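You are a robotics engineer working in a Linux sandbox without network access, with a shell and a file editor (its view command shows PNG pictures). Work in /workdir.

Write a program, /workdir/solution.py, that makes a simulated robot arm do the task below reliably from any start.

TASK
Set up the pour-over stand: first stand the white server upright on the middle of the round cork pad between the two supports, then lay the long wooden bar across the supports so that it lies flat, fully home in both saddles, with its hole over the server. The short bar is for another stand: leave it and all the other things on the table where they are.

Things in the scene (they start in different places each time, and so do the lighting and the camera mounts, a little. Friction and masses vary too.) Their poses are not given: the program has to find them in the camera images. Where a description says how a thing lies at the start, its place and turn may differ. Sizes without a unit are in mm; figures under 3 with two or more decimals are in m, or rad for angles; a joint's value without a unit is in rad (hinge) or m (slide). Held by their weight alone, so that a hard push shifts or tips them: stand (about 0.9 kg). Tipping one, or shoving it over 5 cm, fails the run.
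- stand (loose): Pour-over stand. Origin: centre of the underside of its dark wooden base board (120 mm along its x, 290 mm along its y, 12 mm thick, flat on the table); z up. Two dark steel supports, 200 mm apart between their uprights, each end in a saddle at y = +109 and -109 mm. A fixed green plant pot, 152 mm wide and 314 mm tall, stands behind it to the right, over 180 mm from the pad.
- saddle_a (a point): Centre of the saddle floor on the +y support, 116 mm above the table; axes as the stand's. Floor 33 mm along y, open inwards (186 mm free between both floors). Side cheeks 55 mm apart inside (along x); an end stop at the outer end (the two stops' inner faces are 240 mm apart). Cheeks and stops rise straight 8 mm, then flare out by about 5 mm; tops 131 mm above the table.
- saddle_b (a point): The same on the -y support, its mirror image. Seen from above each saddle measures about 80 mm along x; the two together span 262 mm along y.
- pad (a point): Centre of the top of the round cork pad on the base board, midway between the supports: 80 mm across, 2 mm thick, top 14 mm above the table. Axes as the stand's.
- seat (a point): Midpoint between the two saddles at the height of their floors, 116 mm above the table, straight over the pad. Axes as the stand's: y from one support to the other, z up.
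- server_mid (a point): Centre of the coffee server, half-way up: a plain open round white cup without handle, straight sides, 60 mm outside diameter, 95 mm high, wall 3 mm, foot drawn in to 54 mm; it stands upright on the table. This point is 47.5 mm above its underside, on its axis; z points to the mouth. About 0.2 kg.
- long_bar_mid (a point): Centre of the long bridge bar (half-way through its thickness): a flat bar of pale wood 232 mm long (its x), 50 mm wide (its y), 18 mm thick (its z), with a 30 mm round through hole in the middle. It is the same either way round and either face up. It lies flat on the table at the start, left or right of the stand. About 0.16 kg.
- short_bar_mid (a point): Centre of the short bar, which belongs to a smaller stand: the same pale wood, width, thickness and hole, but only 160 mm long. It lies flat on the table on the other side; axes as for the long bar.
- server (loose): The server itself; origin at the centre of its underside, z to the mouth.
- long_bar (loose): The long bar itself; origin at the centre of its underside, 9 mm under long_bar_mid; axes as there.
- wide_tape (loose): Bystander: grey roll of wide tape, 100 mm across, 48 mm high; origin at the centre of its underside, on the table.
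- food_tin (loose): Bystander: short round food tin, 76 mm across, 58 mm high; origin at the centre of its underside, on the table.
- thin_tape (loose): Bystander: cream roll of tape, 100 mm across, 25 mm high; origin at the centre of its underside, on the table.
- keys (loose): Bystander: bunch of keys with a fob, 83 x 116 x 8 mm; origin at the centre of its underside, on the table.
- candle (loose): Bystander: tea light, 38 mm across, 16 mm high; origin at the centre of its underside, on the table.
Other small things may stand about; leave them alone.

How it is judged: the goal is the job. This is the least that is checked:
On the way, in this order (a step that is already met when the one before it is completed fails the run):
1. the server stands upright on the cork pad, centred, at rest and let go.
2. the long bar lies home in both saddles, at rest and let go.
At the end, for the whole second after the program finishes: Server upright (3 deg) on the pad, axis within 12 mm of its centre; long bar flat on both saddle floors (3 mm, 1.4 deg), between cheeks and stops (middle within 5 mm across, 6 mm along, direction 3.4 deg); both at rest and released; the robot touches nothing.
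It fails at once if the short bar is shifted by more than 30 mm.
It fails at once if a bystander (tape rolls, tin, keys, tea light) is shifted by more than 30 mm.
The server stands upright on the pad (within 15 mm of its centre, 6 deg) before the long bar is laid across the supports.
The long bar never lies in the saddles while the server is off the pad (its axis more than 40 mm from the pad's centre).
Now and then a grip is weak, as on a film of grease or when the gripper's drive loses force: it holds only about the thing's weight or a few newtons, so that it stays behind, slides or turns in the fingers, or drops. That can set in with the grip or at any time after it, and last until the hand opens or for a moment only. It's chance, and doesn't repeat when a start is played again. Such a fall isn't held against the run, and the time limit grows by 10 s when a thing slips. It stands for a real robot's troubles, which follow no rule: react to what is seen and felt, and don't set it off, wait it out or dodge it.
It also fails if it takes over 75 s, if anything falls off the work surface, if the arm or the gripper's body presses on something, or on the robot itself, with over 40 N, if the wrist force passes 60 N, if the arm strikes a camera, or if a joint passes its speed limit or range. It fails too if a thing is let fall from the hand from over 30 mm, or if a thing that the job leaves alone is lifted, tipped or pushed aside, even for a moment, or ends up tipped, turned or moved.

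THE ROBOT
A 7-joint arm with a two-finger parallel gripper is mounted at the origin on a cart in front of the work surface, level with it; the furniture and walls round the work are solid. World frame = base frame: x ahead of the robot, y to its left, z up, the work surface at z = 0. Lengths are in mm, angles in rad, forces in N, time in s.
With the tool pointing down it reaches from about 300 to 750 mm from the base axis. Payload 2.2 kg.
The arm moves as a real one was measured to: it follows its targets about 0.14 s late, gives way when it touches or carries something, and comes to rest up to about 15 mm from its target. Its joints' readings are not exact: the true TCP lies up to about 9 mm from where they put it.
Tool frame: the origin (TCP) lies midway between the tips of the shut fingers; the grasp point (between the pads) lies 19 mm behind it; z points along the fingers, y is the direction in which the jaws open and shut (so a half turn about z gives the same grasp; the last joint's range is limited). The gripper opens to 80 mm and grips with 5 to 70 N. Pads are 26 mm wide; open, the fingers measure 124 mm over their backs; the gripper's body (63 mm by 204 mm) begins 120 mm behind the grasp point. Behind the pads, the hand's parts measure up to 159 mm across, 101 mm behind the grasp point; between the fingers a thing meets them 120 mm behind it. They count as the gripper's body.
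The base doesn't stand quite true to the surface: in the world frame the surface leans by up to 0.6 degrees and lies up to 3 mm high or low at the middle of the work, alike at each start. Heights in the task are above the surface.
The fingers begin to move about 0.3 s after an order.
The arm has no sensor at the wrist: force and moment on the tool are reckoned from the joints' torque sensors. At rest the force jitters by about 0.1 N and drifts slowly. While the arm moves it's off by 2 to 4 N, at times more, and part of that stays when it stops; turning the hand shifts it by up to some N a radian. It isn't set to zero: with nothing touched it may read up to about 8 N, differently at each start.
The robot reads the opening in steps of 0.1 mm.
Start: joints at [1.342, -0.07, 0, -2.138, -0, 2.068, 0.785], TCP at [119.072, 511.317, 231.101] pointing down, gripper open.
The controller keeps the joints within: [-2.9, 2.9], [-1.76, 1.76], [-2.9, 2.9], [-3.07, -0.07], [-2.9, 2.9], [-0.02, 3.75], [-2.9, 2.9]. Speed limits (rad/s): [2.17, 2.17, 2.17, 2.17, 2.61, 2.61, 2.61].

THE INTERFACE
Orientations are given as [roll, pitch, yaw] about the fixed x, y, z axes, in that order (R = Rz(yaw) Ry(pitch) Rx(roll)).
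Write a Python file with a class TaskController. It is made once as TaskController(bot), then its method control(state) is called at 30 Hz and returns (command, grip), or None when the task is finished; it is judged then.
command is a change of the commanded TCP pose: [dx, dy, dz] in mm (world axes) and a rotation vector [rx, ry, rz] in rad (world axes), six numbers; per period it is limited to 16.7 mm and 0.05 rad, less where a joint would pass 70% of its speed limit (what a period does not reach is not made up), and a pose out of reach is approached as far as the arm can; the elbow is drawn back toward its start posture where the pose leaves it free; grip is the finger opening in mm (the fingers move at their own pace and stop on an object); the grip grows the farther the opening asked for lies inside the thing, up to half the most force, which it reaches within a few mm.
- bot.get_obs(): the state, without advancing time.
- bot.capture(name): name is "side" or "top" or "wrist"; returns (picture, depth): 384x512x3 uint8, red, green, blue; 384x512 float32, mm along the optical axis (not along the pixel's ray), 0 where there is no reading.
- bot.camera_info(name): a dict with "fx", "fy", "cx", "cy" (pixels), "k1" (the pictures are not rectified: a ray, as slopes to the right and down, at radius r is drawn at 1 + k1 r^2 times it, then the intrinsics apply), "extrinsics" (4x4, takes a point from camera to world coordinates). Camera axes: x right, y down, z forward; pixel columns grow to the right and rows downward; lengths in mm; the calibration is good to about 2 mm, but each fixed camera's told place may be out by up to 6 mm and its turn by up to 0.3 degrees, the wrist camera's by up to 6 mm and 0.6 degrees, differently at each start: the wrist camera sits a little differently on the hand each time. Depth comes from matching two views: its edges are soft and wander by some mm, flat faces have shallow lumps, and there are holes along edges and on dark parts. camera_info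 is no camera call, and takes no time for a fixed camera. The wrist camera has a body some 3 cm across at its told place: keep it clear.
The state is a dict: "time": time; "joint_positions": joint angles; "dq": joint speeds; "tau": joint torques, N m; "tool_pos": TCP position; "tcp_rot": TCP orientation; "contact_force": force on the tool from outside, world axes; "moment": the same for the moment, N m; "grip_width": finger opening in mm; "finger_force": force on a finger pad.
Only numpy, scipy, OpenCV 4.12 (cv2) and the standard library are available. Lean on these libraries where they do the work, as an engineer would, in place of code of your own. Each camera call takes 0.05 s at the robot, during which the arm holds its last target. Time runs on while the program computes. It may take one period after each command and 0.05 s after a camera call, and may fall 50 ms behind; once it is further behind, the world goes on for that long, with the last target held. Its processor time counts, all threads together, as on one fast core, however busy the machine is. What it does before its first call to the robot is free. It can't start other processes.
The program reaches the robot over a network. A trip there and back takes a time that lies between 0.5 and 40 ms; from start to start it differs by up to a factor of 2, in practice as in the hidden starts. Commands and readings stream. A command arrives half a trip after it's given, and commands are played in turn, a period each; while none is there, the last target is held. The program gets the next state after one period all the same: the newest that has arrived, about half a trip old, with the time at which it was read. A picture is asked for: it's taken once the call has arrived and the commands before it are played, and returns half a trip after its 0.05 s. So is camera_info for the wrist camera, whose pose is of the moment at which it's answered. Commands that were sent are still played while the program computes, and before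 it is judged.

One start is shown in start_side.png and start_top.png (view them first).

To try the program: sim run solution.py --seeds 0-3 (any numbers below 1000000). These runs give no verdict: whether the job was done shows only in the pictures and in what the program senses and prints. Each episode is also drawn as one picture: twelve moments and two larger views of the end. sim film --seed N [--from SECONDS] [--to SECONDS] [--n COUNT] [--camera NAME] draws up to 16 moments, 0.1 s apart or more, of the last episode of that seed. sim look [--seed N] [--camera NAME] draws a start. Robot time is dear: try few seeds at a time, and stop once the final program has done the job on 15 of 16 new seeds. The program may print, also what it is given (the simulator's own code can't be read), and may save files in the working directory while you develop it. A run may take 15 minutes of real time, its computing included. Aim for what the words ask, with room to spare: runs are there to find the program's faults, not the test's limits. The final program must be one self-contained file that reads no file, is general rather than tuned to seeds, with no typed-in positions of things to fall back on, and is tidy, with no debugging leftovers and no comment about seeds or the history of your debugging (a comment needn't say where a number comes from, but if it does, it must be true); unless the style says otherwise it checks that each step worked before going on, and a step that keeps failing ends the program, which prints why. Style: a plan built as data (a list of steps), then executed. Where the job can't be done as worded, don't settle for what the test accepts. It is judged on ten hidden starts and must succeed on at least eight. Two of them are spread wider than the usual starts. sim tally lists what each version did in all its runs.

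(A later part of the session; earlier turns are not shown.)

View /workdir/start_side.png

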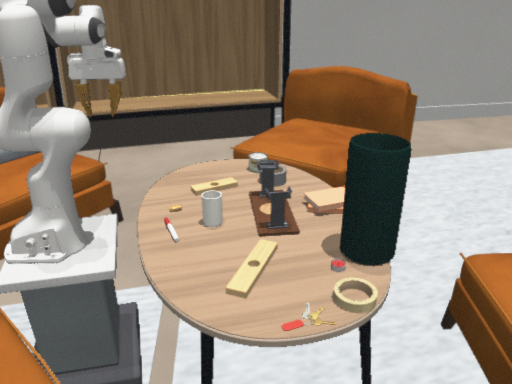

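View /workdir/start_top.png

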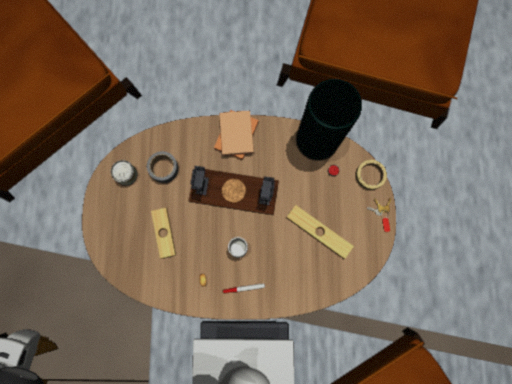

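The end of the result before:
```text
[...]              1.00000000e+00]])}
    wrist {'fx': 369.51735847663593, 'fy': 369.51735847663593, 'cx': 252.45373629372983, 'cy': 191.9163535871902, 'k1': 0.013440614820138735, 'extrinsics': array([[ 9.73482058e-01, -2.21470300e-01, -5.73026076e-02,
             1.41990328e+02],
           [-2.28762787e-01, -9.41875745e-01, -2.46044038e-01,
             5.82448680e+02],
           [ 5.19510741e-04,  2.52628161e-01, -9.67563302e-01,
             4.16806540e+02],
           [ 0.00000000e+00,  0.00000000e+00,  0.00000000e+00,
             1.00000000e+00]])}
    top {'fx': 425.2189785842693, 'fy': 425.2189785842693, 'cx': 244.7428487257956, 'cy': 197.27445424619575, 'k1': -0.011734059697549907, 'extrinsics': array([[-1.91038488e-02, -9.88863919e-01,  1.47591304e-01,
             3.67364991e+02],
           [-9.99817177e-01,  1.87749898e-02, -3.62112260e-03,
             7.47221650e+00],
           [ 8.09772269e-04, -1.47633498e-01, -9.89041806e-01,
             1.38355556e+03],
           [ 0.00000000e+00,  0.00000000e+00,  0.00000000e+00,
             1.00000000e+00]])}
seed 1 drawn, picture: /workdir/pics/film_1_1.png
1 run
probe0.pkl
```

```bash
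cd /workdir; cat > an.py <<'E'
import pickle,numpy as np,cv2
from scipy.spatial.transform import Rotation as Ro
np.set_printoptions(precision=2,suppress=True,linewidth=200)
log,shots=pickle.load(open('d/probe0.pkl','rb'))
def cloud(d,i):
    v,u=np.mgrid[:384,:512]; x=(u-i['cx'])/i['fx'];y=(v-i['cy'])/i['fy'];x0,y0=x,y
    for _ in range(5):
        f=1+i['k1']*(x*x+y*y);x=x0/f;y=y0/f
    E=i['extrinsics'];return np.stack([x*d,y*d,d],-1)@E[:3,:3].T+E[:3,3]
t=[]
for k,(n,im,d,i,st) in enumerate(shots):
    P=cloud(d,i);z=cv2.applyColorMap(np.clip((P[...,2]+15)/160*255,0,255).astype(np.uint8),cv2.COLORMAP_TURBO);z[d==0]=0
    t.append(np.hstack([im[...,::-1],z]))
    if n=='wrist':
        T=np.eye(4);T[:3,:3]=Ro.from_euler('xyz',st['tcp_rot']).as_matrix();T[:3,3]=st['tool_pos']
        X=np.linalg.inv(T)@i['extrinsics'];print(k,X[:3,3],Ro.from_matrix(X[:3,:3]).as_euler('xyz',degrees=True),d[d>0].min(),st['grip_width'])
cv2.imwrite('m.png',np.vstack([np.hstack([t[a],t[b]]) for a,b in [(0,1),(4,7),(8,11),(12,14)]]))
for st,p,r,g in log[::8]:
    print('%.2f'%st['time'],p,st['tool_pos']-p,np.degrees((Ro.from_euler('xyz',st['tcp_rot'])*Ro.from_rotvec(r).inv()).as_rotvec()),st['contact_force'],st['grip_width'],st['finger_force'])
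E
python3 an.py
```

View /workdir/m.png

View /workdir/pics/film_1_1.png

```text
2 [  74.29    5.41 -185.77] [-14.63   0.03  90.04] 84.93193 80.497
4 [  74.29    5.42 -185.78] [-14.63   0.03  90.04] 85.14109 79.992
7 [  74.29    5.42 -185.77] [-14.63   0.03  90.04] 84.856674 79.992
8 [  74.29    5.42 -185.77] [-14.63   0.03  90.04] 84.50293 79.992
11 [  74.29    5.42 -185.77] [-14.63   0.04  90.04] 85.04089 79.992
12 [  74.29    5.42 -185.77] [-14.63   0.03  90.04] 84.58427 79.992
14 [  74.29    5.42 -185.77] [-14.63   0.03  90.04] 84.373314 0.505
16 [  74.29    5.42 -185.78] [-14.63   0.03  90.04] 84.41573 49.995
0.00 [119.75 511.34 231.03] [0. 0. 0.] [0. 0. 0.] [-0.42 -2.42 -0.44] 80.497 0.0
0.49 [127.37 504.52 233.1 ] [-6.46  6.54 -2.07] [0.   0.01 1.49] [-0.66 -1.43 -0.38] 80.497 0.0
0.76 [163.71 472.   242.97] [-22.72  30.1  -12.17] [-0.24  0.22  5.69] [-1.71 -0.2  -2.7 ] 79.992 0.0
1.02 [221.11 420.62 258.57] [-28.11  41.56 -15.59] [-0.36  0.78  7.76] [-1.56 -1.21  0.24] 79.992 0.0
1.29 [273.2  373.99 272.72] [-19.43  32.18 -10.23] [0.02 0.83 6.65] [-2.44 -2.14  0.94] 79.992 0.0
1.56 [297.92 351.86 279.44] [-4.94 15.33 -5.24] [0.39 0.86 3.28] [-1.66 -2.09  0.17] 79.992 0.0
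1.82 [300.17 349.59 280.  ] [ 3.06  7.63 -3.93] [0.44 0.89 1.07] [-5.38 -2.76 -1.04] 79.992 0.0
2.09 [306.89 333.93 280.  ] [-2.17 20.47 -4.56] [0.29 0.88 2.09] [-4.36 -1.85 -1.83] 79.992 0.0
2.36 [327.87 284.96 280.  ] [-8.24 41.25 -5.42] [-0.05  0.94  4.19] [-4.19 -1.28 -0.86] 79.992 0.0
2.62 [361.03 207.59 280.  ] [-10.26  52.48  -4.01] [-0.22  0.84  5.38] [-5.56 -0.44  0.46] 79.992 0.0
2.89 [398.01 121.32 280.  ] [-10.87  50.81  -2.8 ] [-0.02  0.6   4.69] [-7.04 -1.23 -0.36] 79.992 0.0
3.16 [428.74  49.61 280.  ] [-14.3   37.93  -4.92] [0.4  0.76 3.5 ] [-5.08 -3.81 -1.05] 79.992 0.0
3.42 [446.01   9.31 280.  ] [-16.15  20.85  -2.19] [1.12 0.19 1.63] [-7.49 -0.19 -1.28] 79.992 0.0
3.69 [449.99   0.02 280.  ] [-9.29  3.81 -1.94] [ 0.51  0.   -0.03] [-7.47 -1.55 -2.24] 79.992 0.0
3.96 [450.  -0. 280.] [-6.62 -0.13 -3.16] [-0.36  0.12 -0.29] [-7.88  0.1   0.03] 79.992 0.0
4.22 [450.  -0. 280.] [-6.76  0.16 -2.67] [-0.49  0.11 -0.27] [-8.08 -0.02 -1.52] 79.992 0.0
4.49 [450.  -0. 280.] [-6.79 -0.27 -2.39] [-0.51  0.11 -0.29] [-8.88 -0.18 -1.84] 79.992 0.0
4.76 [450.  -0. 280.] [-6.77 -0.31 -2.47] [-0.55  0.13 -0.29] [-9.03 -0.08 -1.61] 79.992 0.0
5.20 [450.6   -0.   279.32] [-7.34 -0.65 -1.9 ] [-0.63  0.15 -0.31] [-8.35  0.26 -0.15] 79.992 0.0
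5.47 [468.31  -0.   259.07] [-19.34   0.06  14.13] [-0.47 -0.25 -0.29] [-8.3  -1.65  0.83] 79.992 0.0
5.73 [501.69  -0.   220.93] [-28.13   0.76  22.89] [-0.33 -0.71 -0.27] [-8.11 -0.16  2.1 ] 79.992 0.0
6.00 [519.4   -0.   200.68] [-16.51  -0.03   5.15] [-0.68 -0.07 -0.29] [-8.02 -1.88 -0.74] 79.992 0.0
6.27 [520.   0. 200.] [-6.06 -0.98 -6.15] [-0.97  0.46 -0.32] [-9.35 -0.36 -0.72] 79.992 0.0
6.53 [520.   0. 200.] [-3.99 -1.21 -4.11] [-0.96  0.2  -0.34] [-7.57 -0.91 -0.71] 79.992 0.0
6.80 [520.   0. 200.] [-3.95 -1.2  -4.02] [-0.96  0.19 -0.34] [-7.24 -0.58 -0.67] 79.992 0.0
7.07 [520.   0. 200.] [-3.94 -1.2  -3.96] [-0.96  0.18 -0.34] [-6.87 -0.58 -0.65] 79.992 0.0
7.40 [520.   0. 200.] [-3.94 -1.22 -3.9 ] [-0.96  0.18 -0.34] [-7.2  -0.74 -0.48] 79.992 0.0
7.67 [520.   0. 200.] [-3.92 -1.21 -3.86] [-0.97  0.16 -2.09] [-6.43 -1.22 -0.49] 79.992 0.0
7.93 [520.   0. 200.] [-3.92 -1.27 -3.84] [-0.95  0.12 -6.59] [-6.76 -2.86 -0.34] 79.992 0.0
8.20 [520.   0. 200.] [-3.93 -1.47 -3.84] [ -0.9    0.09 -10.88] [-6.08 -1.56 -0.66] 79.992 0.0
8.47 [520.   0. 200.] [-3.93 -1.58 -3.84] [ -0.85   0.09 -12.67] [-4.87 -2.4   1.2 ] 79.992 0.0
8.73 [520.   0. 200.] [-3.94 -1.54 -3.84] [ -0.83   0.1  -11.13] [-0.46 -1.61 -1.09] 79.992 0.0
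9.00 [520.   0. 200.] [-3.93 -1.5  -3.84] [-0.82  0.13 -6.95] [ 0.06 -0.98 -0.94] 79.992 0.0
9.27 [520.   0. 200.] [-3.93 -1.21 -3.82] [-0.83  0.16 -2.34] [ 0.16  0.39 -1.91] 79.992 0.0
9.53 [520.  -0. 200.] [-3.92 -0.91 -3.79] [-0.86  0.17 -0.54] [ 0.85 -0.39 -0.5 ] 79.992 0.0
9.80 [520.  -0. 200.] [-3.92 -0.9  -3.77] [-0.88  0.17 -0.38] [ 0.57 -0.2   0.29] 79.992 0.0
10.07 [520.  -0. 200.] [-3.91 -1.01 -3.75] [-0.9   0.17 -0.36] [ 0.48 -0.38 -0.12] 79.992 0.0
10.33 [520.  -0. 200.] [-3.91 -1.09 -3.73] [-0.92  0.16 -0.36] [ 0.77 -0.54 -0.1 ] 79.992 0.0
10.78 [520.  -0. 200.] [-3.9  -1.22 -3.71] [-0.95  0.16 -0.35] [ 1.17 -0.58  0.05] 79.992 0.0
11.04 [520.  -0. 200.] [-3.9  -1.23 -3.71] [-0.91  0.17  0.96] [ 1.59 -0.1  -0.31] 79.992 0.0
11.31 [520.  -0. 200.] [-3.93 -2.09 -3.71] [-0.69  0.2   5.14] [ 1.2  -1.79 -1.03] 79.992 0.0
11.57 [520.  -0. 200.] [-3.92 -1.82 -3.69] [-0.71  0.23  9.17] [ 0.74 -1.4  -1.97] 79.992 0.0
11.84 [520.  -0. 200.] [-3.92 -1.46 -3.68] [-0.74  0.25 12.77] [-1.41 -4.86  0.01] 79.992 0.0
12.11 [520.  -0. 200.] [-3.91 -1.36 -3.66] [-0.77  0.27 15.78] [-3.48 -2.38 -1.59] 79.992 0.0
12.38 [520.  -0. 200.] [-3.9  -1.42 -3.64] [-0.8   0.3  19.28] [-7.09 -1.83 -0.93] 79.992 0.0
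12.64 [520.  -0. 200.] [-3.91 -1.53 -3.64] [-0.81  0.32 21.05] [-8.31  0.5   0.31] 79.992 0.0
12.91 [520.  -0. 200.] [-3.9  -1.56 -3.63] [-0.83  0.3  19.11] [-8.16  0.24 -1.36] 79.992 0.0
13.18 [520.  -0. 200.] [-3.91 -1.6  -3.63] [-0.81  0.27 15.45] [-10.47   2.54  -0.26] 79.992 0.0
13.44 [520.  -0. 200.] [-3.91 -1.74 -3.64] [-0.77  0.24 11.61] [-8.69  5.38 -0.5 ] 79.992 0.0
13.71 [520.  -0. 200.] [-3.91 -1.75 -3.64] [-0.73  0.22  8.9 ] [-8.99  5.35 -1.02] 79.992 0.0
13.97 [520.   0. 200.] [-3.92 -1.65 -3.65] [-0.7   0.22  8.28] [-8.96  5.78 -2.26] 79.992 0.0
14.24 [520.   0. 200.] [-3.92 -1.63 -3.64] [-0.7   0.22  8.23] [-8.83  5.88 -2.07] 79.992 0.0
14.51 [520.   0. 200.] [-3.91 -1.63 -3.64] [-0.7   0.22  8.22] [-9.03  5.84 -2.14] 79.992 0.0
14.78 [520.   0. 200.] [-3.92 -1.64 -3.65] [-0.7   0.22  8.22] [-9.02  5.87 -2.14] 79.992 0.0
15.11 [519.88  -0.29 199.95] [-3.8  -1.35 -3.6 ] [-0.7   0.22  8.14] [-9.06  5.8  -2.07] 79.992 0.0
15.38 [515.41 -11.48 198.16] [ 0.67  9.05 -1.81] [-0.71  0.2   5.15] [-8.79  5.38 -1.08] 79.992 0.0
15.64 [501.42 -46.45 192.57] [11.86 24.13  1.49] [-0.61  0.49  1.01] [-9.35  4.46 -1.15] 79.992 0.0
15.91 [ 479.31 -101.72  183.73] [19.89 31.18 -0.94] [-0.28  1.09 -2.12] [-8.94  4.94  0.05] 79.992 0.0
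16.18 [ 454.66 -163.35  173.86] [20.22 31.81 -0.55] [ 0.34  1.03 -3.13] [-9.52  1.57 -0.17] 79.992 0.0
16.44 [ 434.17 -214.56  165.67] [15.22 24.91 -0.64] [ 0.71  0.74 -1.52] [-8.83  1.33 -0.78] 79.992 0.0
16.71 [ 422.66 -243.35  161.06] [ 7.59 14.43  0.29] [0.82 0.35 1.94] [-7.5  -1.29  0.4 ] 79.992 0.0
16.98 [ 420.   -249.99  160.  ] [2.26 5.53 0.83] [0.77 0.14 5.18] [-7.98 -2.3  -0.46] 79.992 0.0
17.24 [ 420. -250.  160.] [1.63 4.37 0.87] [0.7  0.15 6.07] [-6.98 -0.22 -0.11] 79.992 0.0
17.51 [ 420. -250.  160.] [1.78 4.75 0.98] [0.6  0.2  6.21] [-6.26 -1.46 -0.8 ] 79.992 0.0
17.77 [ 420. -250.  160.] [1.39 4.21 1.06] [0.51 0.25 6.25] [-6.73  0.01 -0.7 ] 79.992 0.0
18.04 [ 420. -250.  160.] [1.16 3.93 1.13] [0.43 0.3  6.28] [-7.07  0.03 -0.44] 79.992 0.0
18.43 [ 420.  -249.7  160. ] [0.88 3.25 1.19] [0.34 0.35 6.32] [-7.12 -1.36  0.17] 79.992 0.0
18.70 [ 420.   -237.49  160.  ] [ 1.21 -6.54  0.32] [0.32 0.46 6.61] [-6.26 -1.78  0.11] 77.265 0.0
18.97 [ 420.   -196.47  160.  ] [  4.09 -28.22  -5.37] [0.42 1.   7.72] [-5.81 -3.59 -0.92] 51.812999999999995 0.0
19.23 [ 420.   -124.55  160.  ] [  6.05 -48.74  -7.26] [0.21 1.5  7.82] [-6.09 -4.56 -0.24] 25.149 0.0
19.50 [420.   -31.16 160.  ] [  7.78 -54.16  -5.08] [0.13 1.4  7.94] [-7.07 -2.25  0.19] 1.313 0.0
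19.77 [420.    67.77 160.  ] [  5.72 -51.81  -3.66] [-0.08  1.14  8.02] [-5.4 -2.6 -1.5] 0.505 0.0
20.03 [420.   154.74 160.  ] [ -2.7  -46.89  -3.35] [-0.71  0.39  8.02] [-6.98 -2.27 -0.5 ] 0.505 0.0
20.30 [420.   215.66 160.  ] [ -7.54 -35.41   2.37] [-0.77 -0.58  7.86] [-6.99 -1.42 -1.86] 0.505 0.0
20.57 [420.   244.86 160.  ] [ -7.44 -16.21   1.16] [ 0.3  -0.22  7.54] [-5.75 -2.39 -0.35] 0.505 0.0
20.83 [420. 250. 160.] [-5.79 -3.   -1.27] [0.56 0.09 7.52] [-6.96 -2.4  -1.  ] 0.505 0.0
21.10 [420. 250. 160.] [-4.49 -2.49 -1.36] [0.63 0.12 7.46] [-6.21 -3.39 -1.1 ] 0.505 0.0
21.37 [420. 250. 160.] [-4.28 -2.55 -0.86] [0.67 0.08 7.45] [-6.08 -2.75 -1.16] 0.505 0.0
21.63 [420. 250. 160.] [-4.43 -2.36 -0.86] [0.69 0.1  7.46] [-6.07 -2.64 -0.65] 0.505 0.0
21.90 [420. 250. 160.] [-4.51 -2.36 -0.97] [0.7  0.13 7.46] [-6.13 -2.36 -0.34] 0.505 0.0
22.29 [421.98 250.   160.  ] [-6.59 -2.27 -1.03] [0.72 0.16 7.46] [-6.36 -2.61 -0.47] 0.505 0.0
22.56 [425. 250. 160.] [-5.9  -2.76 -0.68] [0.73 0.07 7.43] [-7.21 -1.84  0.68] 5.8580000000000005 0.0
22.82 [425. 250. 160.] [-4.59 -2.37 -1.45] [0.77 0.16 7.45] [-6.36 -1.25  0.3 ] 31.916 0.0
23.09 [425. 250. 160.] [-4.72 -2.05 -1.38] [0.78 0.16 7.47] [-6.85  0.03  0.98] 49.692 0.0
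23.36 [425. 250. 160.] [-4.69 -2.05 -1.26] [0.79 0.15 7.47] [-6.62 -0.38  0.93] 49.995 0.0
23.62 [425. 250. 160.] [-4.7  -2.02 -1.22] [0.8  0.15 7.47] [-6.45 -0.3   0.88] 49.995 0.0
23.89 [429.62 250.   160.  ] [-8.49 -2.12 -1.09] [0.8  0.12 7.47] [-6.41 -0.92 -0.08] 49.995 0.0
24.16 [430. 250. 160.] [-4.81 -2.18 -1.17] [0.84 0.08 7.35] [-7.97 -1.63 -0.08] 49.995 0.0
24.43 [430. 250. 160.] [-4.55 -1.74 -1.66] [0.85 0.14 7.4 ] [-8.07 -1.19 -0.23] 49.995 0.0
24.69 [430. 250. 160.] [-4.57 -1.64 -1.59] [0.86 0.13 7.44] [-7.69 -0.96 -0.39] 49.995 0.0
24.96 [430. 250. 160.] [-4.55 -1.66 -1.56] [0.87 0.14 7.47] [-7.49 -1.06 -0.48] 49.995 0.0
25.23 [430.   250.   159.62] [-4.55 -1.65 -1.15] [0.88 0.14 7.48] [-7.45 -1.01 -0.2 ] 49.995 0.0
25.49 [430. 250. 155.] [-5.17 -1.98  1.51] [0.78 0.34 7.47] [-6.55 -1.19 -0.53] 49.995 0.0
25.76 [430. 250. 155.] [-5.96 -2.47 -1.07] [0.66 0.62 7.47] [-4.91 -1.1  -0.41] 49.995 0.0
26.02 [430. 250. 155.] [-5.99 -2.42 -1.06] [0.67 0.62 7.47] [-4.87 -1.08 -0.45] 49.995 0.0
26.29 [430. 250. 155.] [-5.99 -2.42 -1.06] [0.67 0.62 7.47] [-4.96 -1.12 -0.64] 49.995 0.0
26.56 [430. 250. 155.] [-5.99 -2.41 -1.04] [0.67 0.62 7.47] [-5.01 -1.24 -0.76] 49.995 0.0
26.82 [429.65 247.12 155.06] [-5.59  0.38 -1.09] [0.67 0.62 7.47] [-5.09 -1.04 -0.42] 49.995 0.0
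27.09 [425.54 212.83 155.74] [ 2.59 26.02 -2.4 ] [0.48 0.61 6.69] [-5.46 -0.67 -0.3 ] 49.995 0.0
27.36 [416.87 140.58 157.19] [12.32 50.96 -9.27] [-0.08  1.4   6.31] [-7.44  1.2  -1.88] 49.995 0.0
27.62 [407.32  60.96 158.78] [16.42 44.63 -7.32] [-0.1   1.28  6.09] [-5.26 -0.9  -0.78] 49.995 0.0
27.89 [401.27  10.57 159.79] [11.39 23.09 -5.06] [0.26 0.79 5.95] [-5.23 -1.14 -2.94] 49.995 0.0
28.16 [400.   0. 160.] [ 6.24  5.41 -4.59] [0.5  0.57 5.97] [-6.5  -1.43 -1.22] 49.995 0.0
28.43 [400.   0. 160.] [ 5.41  3.89 -4.84] [0.41 0.6  6.17] [-5.43 -2.69 -1.05] 49.995 0.0
28.69 [400.   0. 160.] [ 5.36  3.26 -4.59] [0.08 0.58 6.33] [-5.96 -1.75 -1.79] 49.995 0.0
28.96 [400.   0. 160.] [ 5.26  1.71 -4.44] [-0.22  0.57  6.44] [-5.22 -0.79 -2.71] 49.995 0.0
29.23 [400.   0. 160.] [ 5.17  0.53 -4.31] [-0.5   0.57  6.55] [-5.04  0.22 -1.58] 49.995 0.0
```

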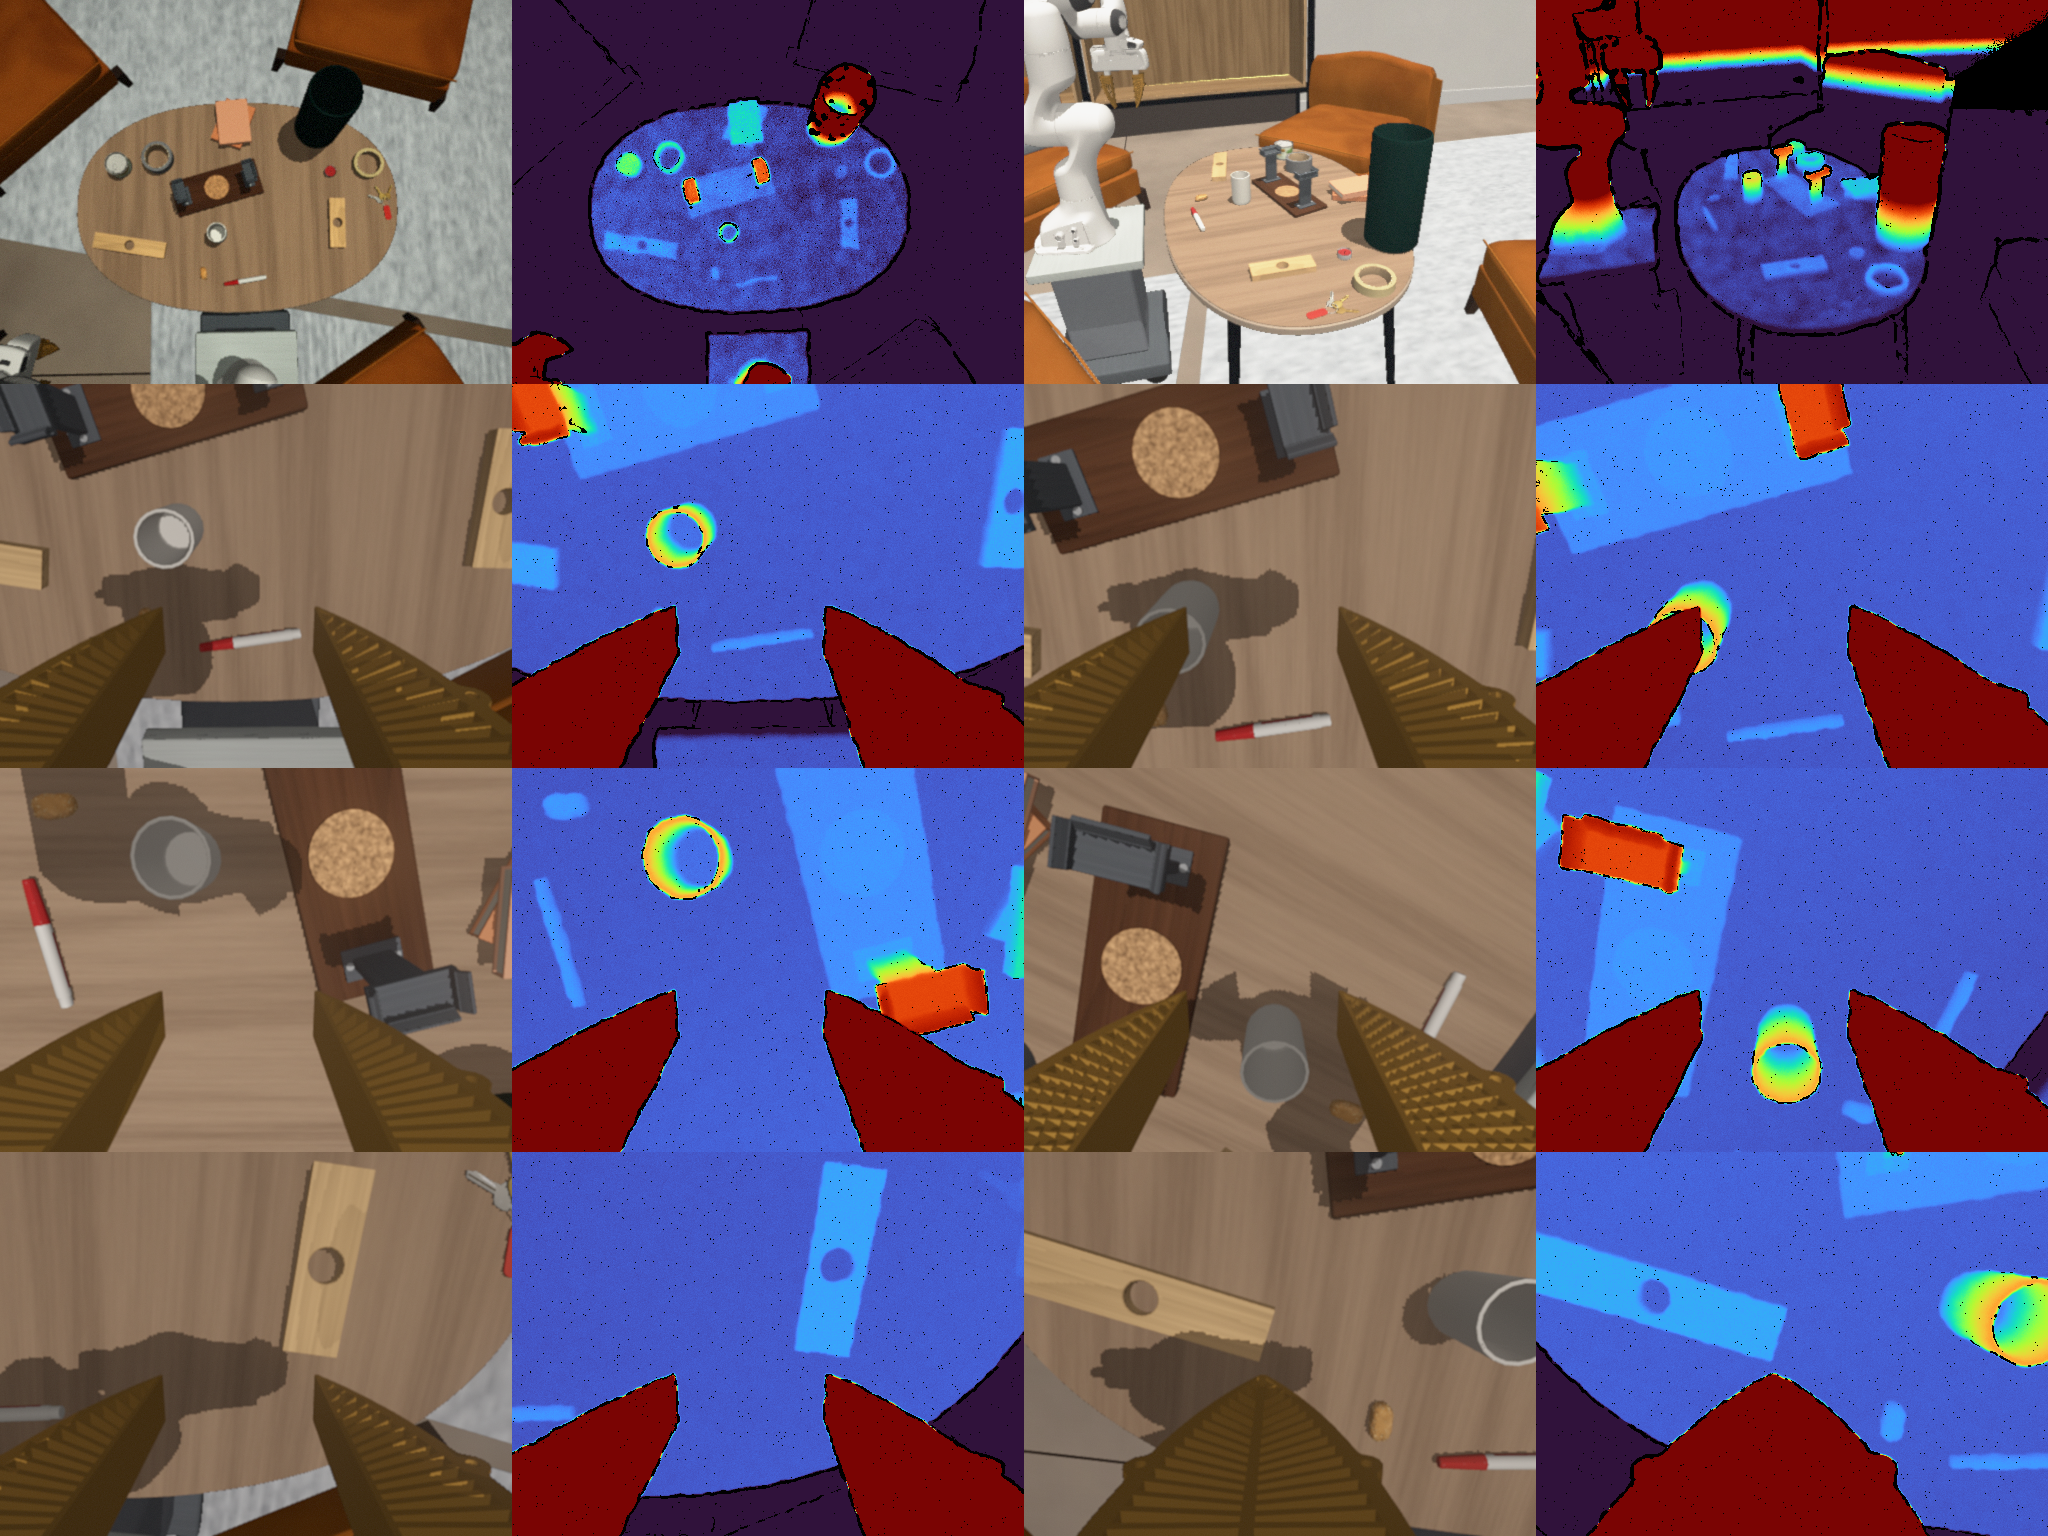

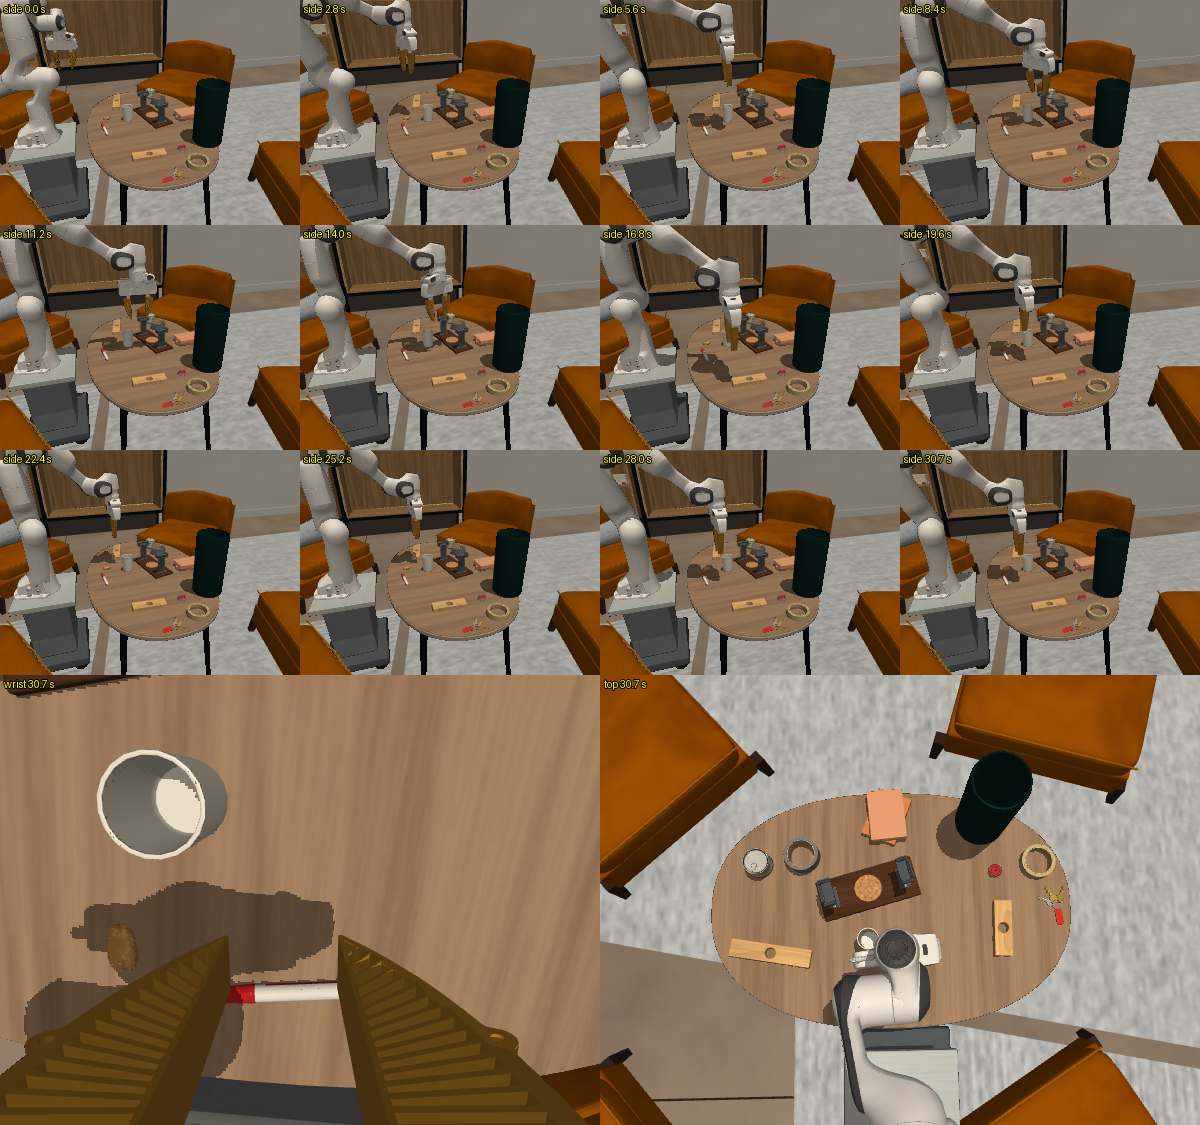

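```bash
cd /workdir; cat > lib.py <<'E'
import pickle,numpy as np,cv2
from scipy.spatial.transform import Rotation as Ro
np.set_printoptions(precision=2,suppress=True,linewidth=200)
def cloud(d,i,E=None):
    v,u=np.mgrid[:384,:512]; x=(u-i['cx'])/i['fx'];y=(v-i['cy'])/i['fy'];x0,y0=x,y
    for _ in range(5):
        f=1+i['k1']*(x*x+y*y);x=x0/f;y=y0/f
    E=i['extrinsics'] if E is None else E;return np.stack([x*d,y*d,d],-1)@E[:3,:3].T+E[:3,3]
def tool(st):
    T=np.eye(4);T[:3,:3]=Ro.from_euler('xyz',st['tcp_rot']).as_matrix();T[:3,3]=st['tool_pos'];return T
def scat(x,y,c,xr,yr,s=3):
    im=np.zeros((int((yr[1]-yr[0])*s),int((xr[1]-xr[0])*s),3),np.uint8)
    for g in range(int(np.ceil(xr[0]/10))*10,xr[1],10): im[:,int((g-xr[0])*s)]=90 if g==0 else 35
    for g in range(int(np.ceil(yr[0]/10))*10,yr[1],10): im[int((g-yr[0])*s)]=90 if g==0 else 35
    m=(x>xr[0])&(x<xr[1])&(y>yr[0])&(y<yr[1]); im[((y[m]-yr[0])*s).astype(int),((x[m]-xr[0])*s).astype(int)]=c[m];return im
def cm(z,a,b): return cv2.applyColorMap(np.clip((z-a)/(b-a)*255,0,255).astype(np.uint8).reshape(-1,1),cv2.COLORMAP_TURBO)[:,0]
E
cat > an2.py <<'E'
from lib import *
log,shots=pickle.load(open('d/probe0.pkl','rb'))
ims=[]
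for k,(n,im,d,i,st) in enumerate(shots):
    P=cloud(d,i);p=P[(d>0)&(abs(P[...,2])<14)&(P[...,0]>250)]
    m=np.ones(len(p),bool);A=np.c_[p[:,0]-500,p[:,1],np.ones(len(p))]
    for t in [8,5,4,3] if n!='wrist' else [8,4,2,2]:
        c=np.linalg.lstsq(A[m],p[m,2],rcond=None)[0];r=p[:,2]-A@c;m=abs(r)<t
    print(k,n,np.degrees(c[:2]),c[2],r[m].std(),st['tcp_rot'][2])
    if k in(4,14,16):
        Q=cloud(d,i,np.linalg.inv(tool(st))@i['extrinsics'])[d>0];Q=Q[Q[:,2]<30]
        ims.append(np.hstack([scat(Q[:,1],Q[:,2],cm(Q[:,0],-20,30),(-80,80),(-110,20),4),scat(Q[:,0],Q[:,2],cm(Q[:,1],-60,60),(-50,50),(-110,20),4)]))
cv2.imwrite('m.png',np.vstack(ims))
n,im,d,i,st=shots[11];P=cloud(d,i)
cv2.imwrite('m2.png',np.hstack([cv2.resize(im[20:150,10:230,::-1],None,fx=4,fy=4,interpolation=0),cv2.resize(np.where(d[...,None]>0,cm(P[...,2],100,140).reshape(384,512,3),0).astype(np.uint8)[20:150,10:230],None,fx=4,fy=4,interpolation=0)]))
E
python3 an2.py
```

View /workdir/m.png

View /workdir/m2.png

```text
0 top [-0.17  0.36] -3.3650241172381556 1.6476468738723675 1.3407354964807687
1 side [0.   0.21] -5.1761322743572435 1.5209562442921019 1.3407400853343432
2 wrist [0.27 0.3 ] 2.7420739948078845 0.8028762852539347 1.3407293073948445
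3 top [-0.13  0.36] -3.5520508292287896 1.6447742313536442 1.340717131096247
4 wrist [ 0.22 -0.08] 1.531822330432239 0.8281623365436384 -0.005219800994770818
5 top [-0.14  0.36] -3.364843940936449 1.6489055816049678 -0.005255951157896233
6 side [-0.01  0.19] -5.327872196669627 1.5257095879289386 -0.005325336600457087
7 wrist [ 0.2  -0.07] 1.6560037056763675 0.7611106736256976 -0.005946610766556448
8 wrist [ 0.25 -0.32] 1.7218652746542458 0.7631430142380001 1.563902501299442
9 top [-0.17  0.36] -3.4981976572222973 1.6436496414853894 1.563900530413755
10 side [-0.    0.17] -5.330268347762174 1.5068484738505206 1.563899527242328
11 wrist [ 0.38 -0.03] 1.5833979468494117 0.7668377093292892 -1.0565279511440915
12 wrist [-0.02 -0.26] -0.08476994259539641 0.7447879834671293 0.11016678699995186
13 side [0.  0.2] -4.949965328745192 1.5136360330129572 0.11020503537148962
14 wrist [0.32 0.14] 2.3728727642921337 0.7419350469307 0.13016392200087323
15 side [0.   0.16] -5.256609237549661 1.521607319807866 0.13019333540315414
16 wrist [ 0.2  -0.08] 1.8438182786842219 0.7360191157563609 0.11546408865745938
```

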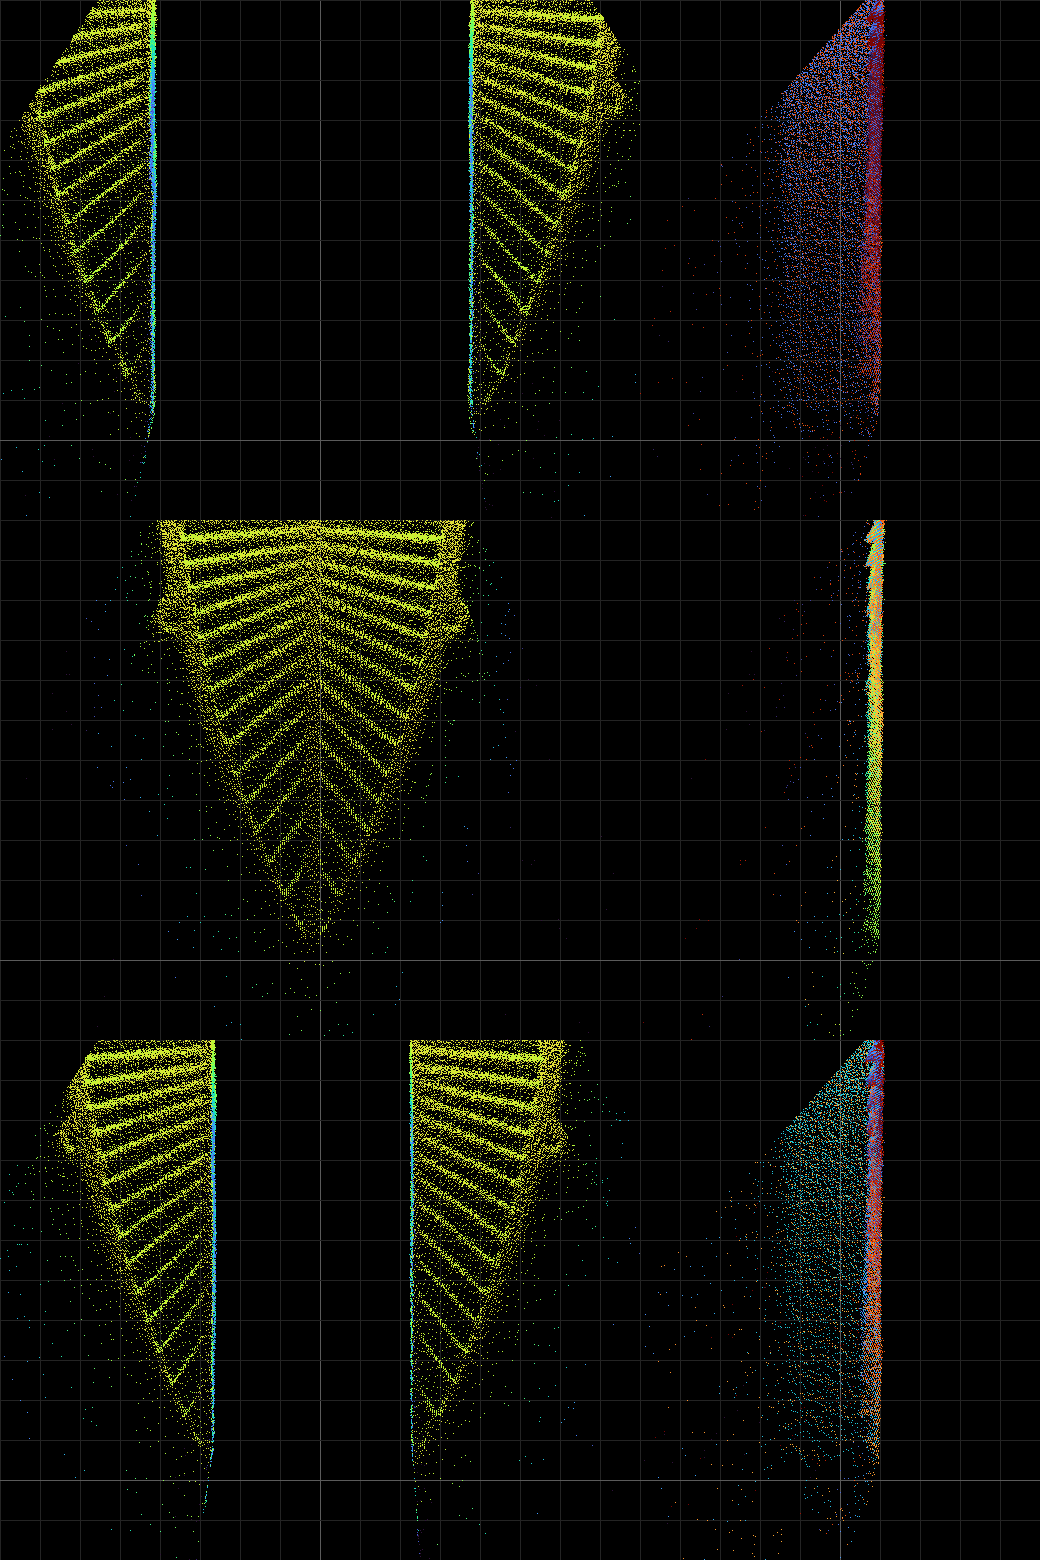

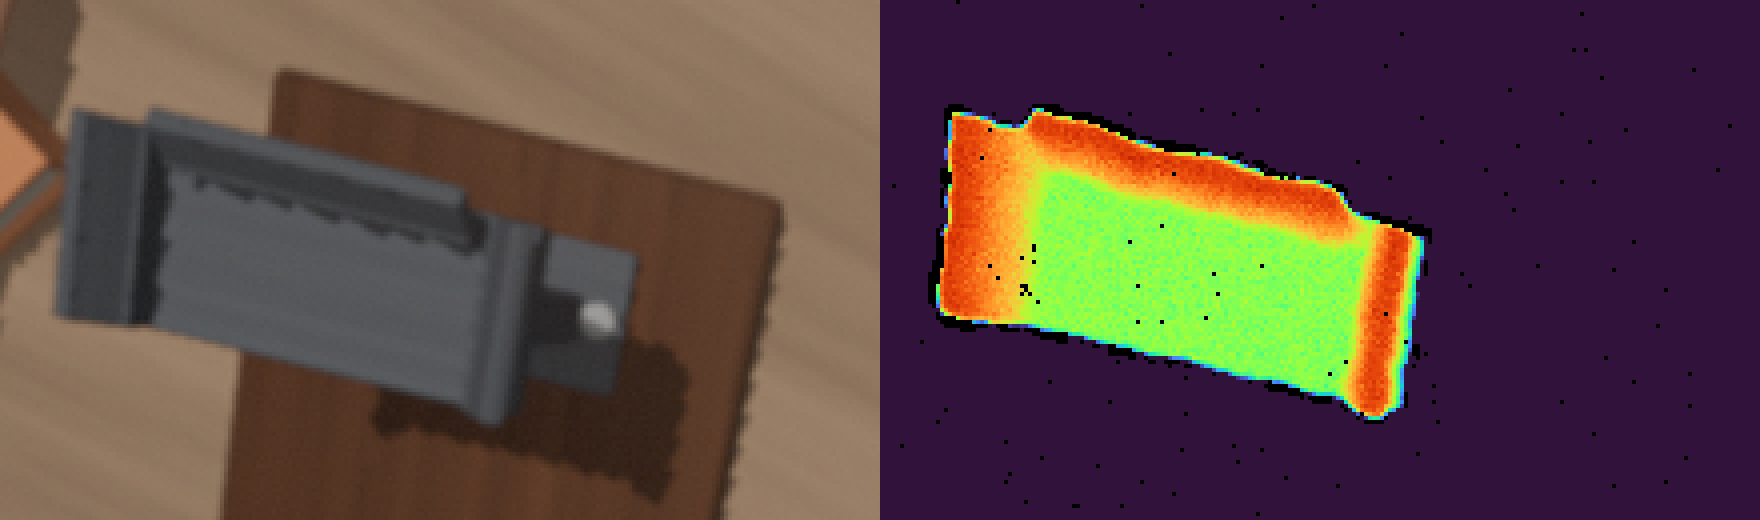

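```bash
cd /workdir; mkdir -p s; cat > snap.py <<'E'
import numpy as np, pickle, os, time
class TaskController:
    def __init__(s,bot): s.bot=bot
    def control(s,st):
        out=[]
        for n in ['top','side','wrist']:
            im,d=s.bot.capture(n); out.append((n,im,d,s.bot.camera_info(n),s.bot.get_obs()))
        pickle.dump(out,open('s/%d.pkl'%time.time_ns(),'wb'))
E
sim run snap.py --seeds 0-23 | tail -3; ls s | wc -l
cat > an3.py <<'E'
from lib import *
import glob
for f in sorted(glob.glob('s/*.pkl')):
    S=pickle.load(open(f,'rb'));n,im,d,i,st=S[2]
    X=np.linalg.inv(tool(st))@i['extrinsics']
    Q=cloud(d,i,X)[d>0];Q=Q[(Q[:,2]<-15)&(Q[:,2]>-100)]
    xf=np.percentile(Q[:,0],80)
    ys=[];pl=[]
    for sg in(1,-1):
        q=Q[(Q[:,1]*sg>25)&(Q[:,0]<xf-6)&(Q[:,0]>xf-22)&(Q[:,1]*sg<50)];y=np.median(q[:,1]);ys.append(y);q=q[abs(q[:,1]-y)<1.5]
        pl.append(np.degrees(np.linalg.lstsq(np.c_[q[:,0],q[:,2],np.ones(len(q))],q[:,1],rcond=None)[0][:2]))
    y0=np.mean(ys);h=(ys[0]-ys[1])/2
    F=Q[abs(Q[:,0]-xf)<1.5];t=abs(F[:,1]-y0)-h
    cf=np.linalg.lstsq(np.c_[F[:,1],F[:,2],np.ones(len(F))],F[:,0],rcond=None)[0]
    zs=np.arange(-66,-20,4.);w=[np.mean([np.percentile(t[(abs(F[:,2]-z)<2)&((F[:,1]-y0)*sg>0)],95) for sg in(1,-1)]) for z in zs]
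    c=np.polyfit(zs,w,1)
    print(X[:3,3],Ro.from_matrix(X[:3,:3]).as_euler('xyz',degrees=True),'xf %.2f y0 %.2f h %.2f'%(xf,y0,h),'slope %.3f z16 %.2f'%(c[0],(16-c[1])/c[0]),np.mean(pl,0),np.degrees(cf[:2]),'fx %.1f'%i['fx'], st['grip_width'])
E
python3 an3.py
```

```text
seed 23: ran (1.48 s)
  peaks (forces smoothed over 0.04 s; joint_speed as a share of its limit): {'wrist_N': 0.02, 'joint_speed': 0.0}
24 run
24
[  74.29    5.41 -185.77] [-14.63   0.03  90.04] xf 9.55 y0 -1.94 h 40.01 slope -0.372 z16 -31.23 [-0.15 -0.  ] [ 0.11 -0.25] fx 369.5 80.497
[  74.31    5.43 -185.76] [-14.63   0.03  90.04] xf 7.62 y0 2.75 h 39.99 slope -0.358 z16 -29.29 [0.42 0.43] [-0.15 -0.2 ] fx 369.5 80.497
[  74.3     5.41 -185.78] [-14.63   0.03  90.04] xf 12.38 y0 2.40 h 39.97 slope -0.381 z16 -33.31 [ 0.04 -0.24] [ 0.04 -0.21] fx 369.5 80.497
[  74.29    5.42 -185.79] [-14.63   0.04  90.04] xf 8.84 y0 4.14 h 39.97 slope -0.374 z16 -32.70 [-0.35 -0.4 ] [ 0.11 -0.27] fx 369.5 80.497
[  74.29    5.42 -185.78] [-14.63   0.04  90.04] xf 13.15 y0 2.24 h 40.03 slope -0.338 z16 -24.13 [-0.4  -0.09] [ 0.23 -0.27] fx 369.5 80.497
[  74.31    5.43 -185.77] [-14.63   0.04  90.04] xf 16.11 y0 3.54 h 40.04 slope -0.356 z16 -27.39 [-0.11  0.16] [-0.2  -0.12] fx 369.5 80.497
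[  74.29    5.43 -185.78] [-14.63   0.03  90.04] xf 11.88 y0 3.92 h 39.86 slope -0.396 z16 -35.66 [-0.62 -0.28] [ 0.08 -0.3 ] fx 369.5 80.497
[  74.29    5.42 -185.77] [-14.63   0.03  90.04] xf 12.05 y0 0.37 h 39.91 slope -0.390 z16 -33.39 [-0.38  0.29] [ 0.25 -0.46] fx 369.5 80.497
[  74.31    5.43 -185.76] [-14.63   0.03  90.04] xf 10.50 y0 -0.14 h 39.99 slope -0.368 z16 -31.18 [0.4  0.44] [-0.19 -0.22] fx 369.5 80.497
[  74.3     5.42 -185.77] [-14.63   0.03  90.04] xf 11.87 y0 4.51 h 40.02 slope -0.374 z16 -32.40 [0.01 0.23] [-0.01  0.13] fx 369.5 80.497
[  74.29    5.41 -185.78] [-14.63   0.03  90.04] xf 8.60 y0 -1.58 h 39.97 slope -0.356 z16 -26.98 [-0.28 -0.14] [ 0.08 -0.17] fx 369.5 80.497
[  74.3     5.42 -185.76] [-14.63   0.03  90.04] xf 7.45 y0 3.61 h 39.88 slope -0.357 z16 -28.07 [0.26 0.59] [-0.01 -0.23] fx 369.5 80.497
[  74.31    5.43 -185.78] [-14.63   0.04  90.04] xf 13.84 y0 1.68 h 40.01 slope -0.390 z16 -34.84 [ 0.47 -0.1 ] [-0.13 -0.17] fx 369.5 80.497
[  74.3     5.43 -185.78] [-14.63   0.03  90.04] xf 9.13 y0 3.57 h 40.14 slope -0.381 z16 -30.55 [-0.03 -0.24] [-0.04 -0.13] fx 369.5 80.497
[  74.31    5.43 -185.77] [-14.63   0.04  90.04] xf 11.60 y0 5.01 h 40.01 slope -0.379 z16 -32.63 [0.46 0.36] [-0.08  0.11] fx 369.5 80.497
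[  74.3     5.43 -185.77] [-14.63   0.03  90.04] xf 13.04 y0 -3.23 h 39.94 slope -0.387 z16 -35.39 [-0.32 -0.04] [-0.05 -0.44] fx 369.5 80.497
[  74.3     5.43 -185.77] [-14.63   0.03  90.04] xf 8.80 y0 1.06 h 40.02 slope -0.400 z16 -34.38 [-0.09  0.18] [-0.08 -0.28] fx 369.5 80.497
[  74.31    5.43 -185.77] [-14.63   0.03  90.04] xf 15.54 y0 1.00 h 39.94 slope -0.390 z16 -35.43 [0.38 0.32] [-0.22 -0.08] fx 369.5 80.497
[  74.31    5.42 -185.77] [-14.63   0.03  90.04] xf 8.72 y0 2.99 h 39.85 slope -0.391 z16 -35.64 [0.08 0.14] [-0.22 -0.2 ] fx 369.5 80.497
[  74.32    5.42 -185.78] [-14.63   0.04  90.04] xf 10.54 y0 -0.98 h 39.89 slope -0.360 z16 -30.69 [0.52 0.21] [-0.3   0.07] fx 369.5 80.497
[  74.29    5.41 -185.78] [-14.63   0.03  90.04] xf 12.36 y0 2.43 h 39.92 slope -0.376 z16 -33.22 [ 0.13 -0.13] [ 0.05 -0.36] fx 369.5 80.497
[  74.3     5.42 -185.77] [-14.63   0.03  90.04] xf 13.93 y0 2.15 h 39.90 slope -0.372 z16 -32.13 [-0.29  0.39] [ 0.06 -0.05] fx 369.5 80.497
[  74.29    5.42 -185.77] [-14.63   0.03  90.04] xf 9.98 y0 2.87 h 39.91 slope -0.361 z16 -29.23 [-0.4   0.07] [ 0.19 -0.01] fx 369.5 80.497
[  74.31    5.43 -185.77] [-14.63   0.04  90.04] xf 10.65 y0 2.61 h 39.97 slope -0.409 z16 -36.61 [0.26 0.31] [-0.13 -0.28] fx 369.5 80.497
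```

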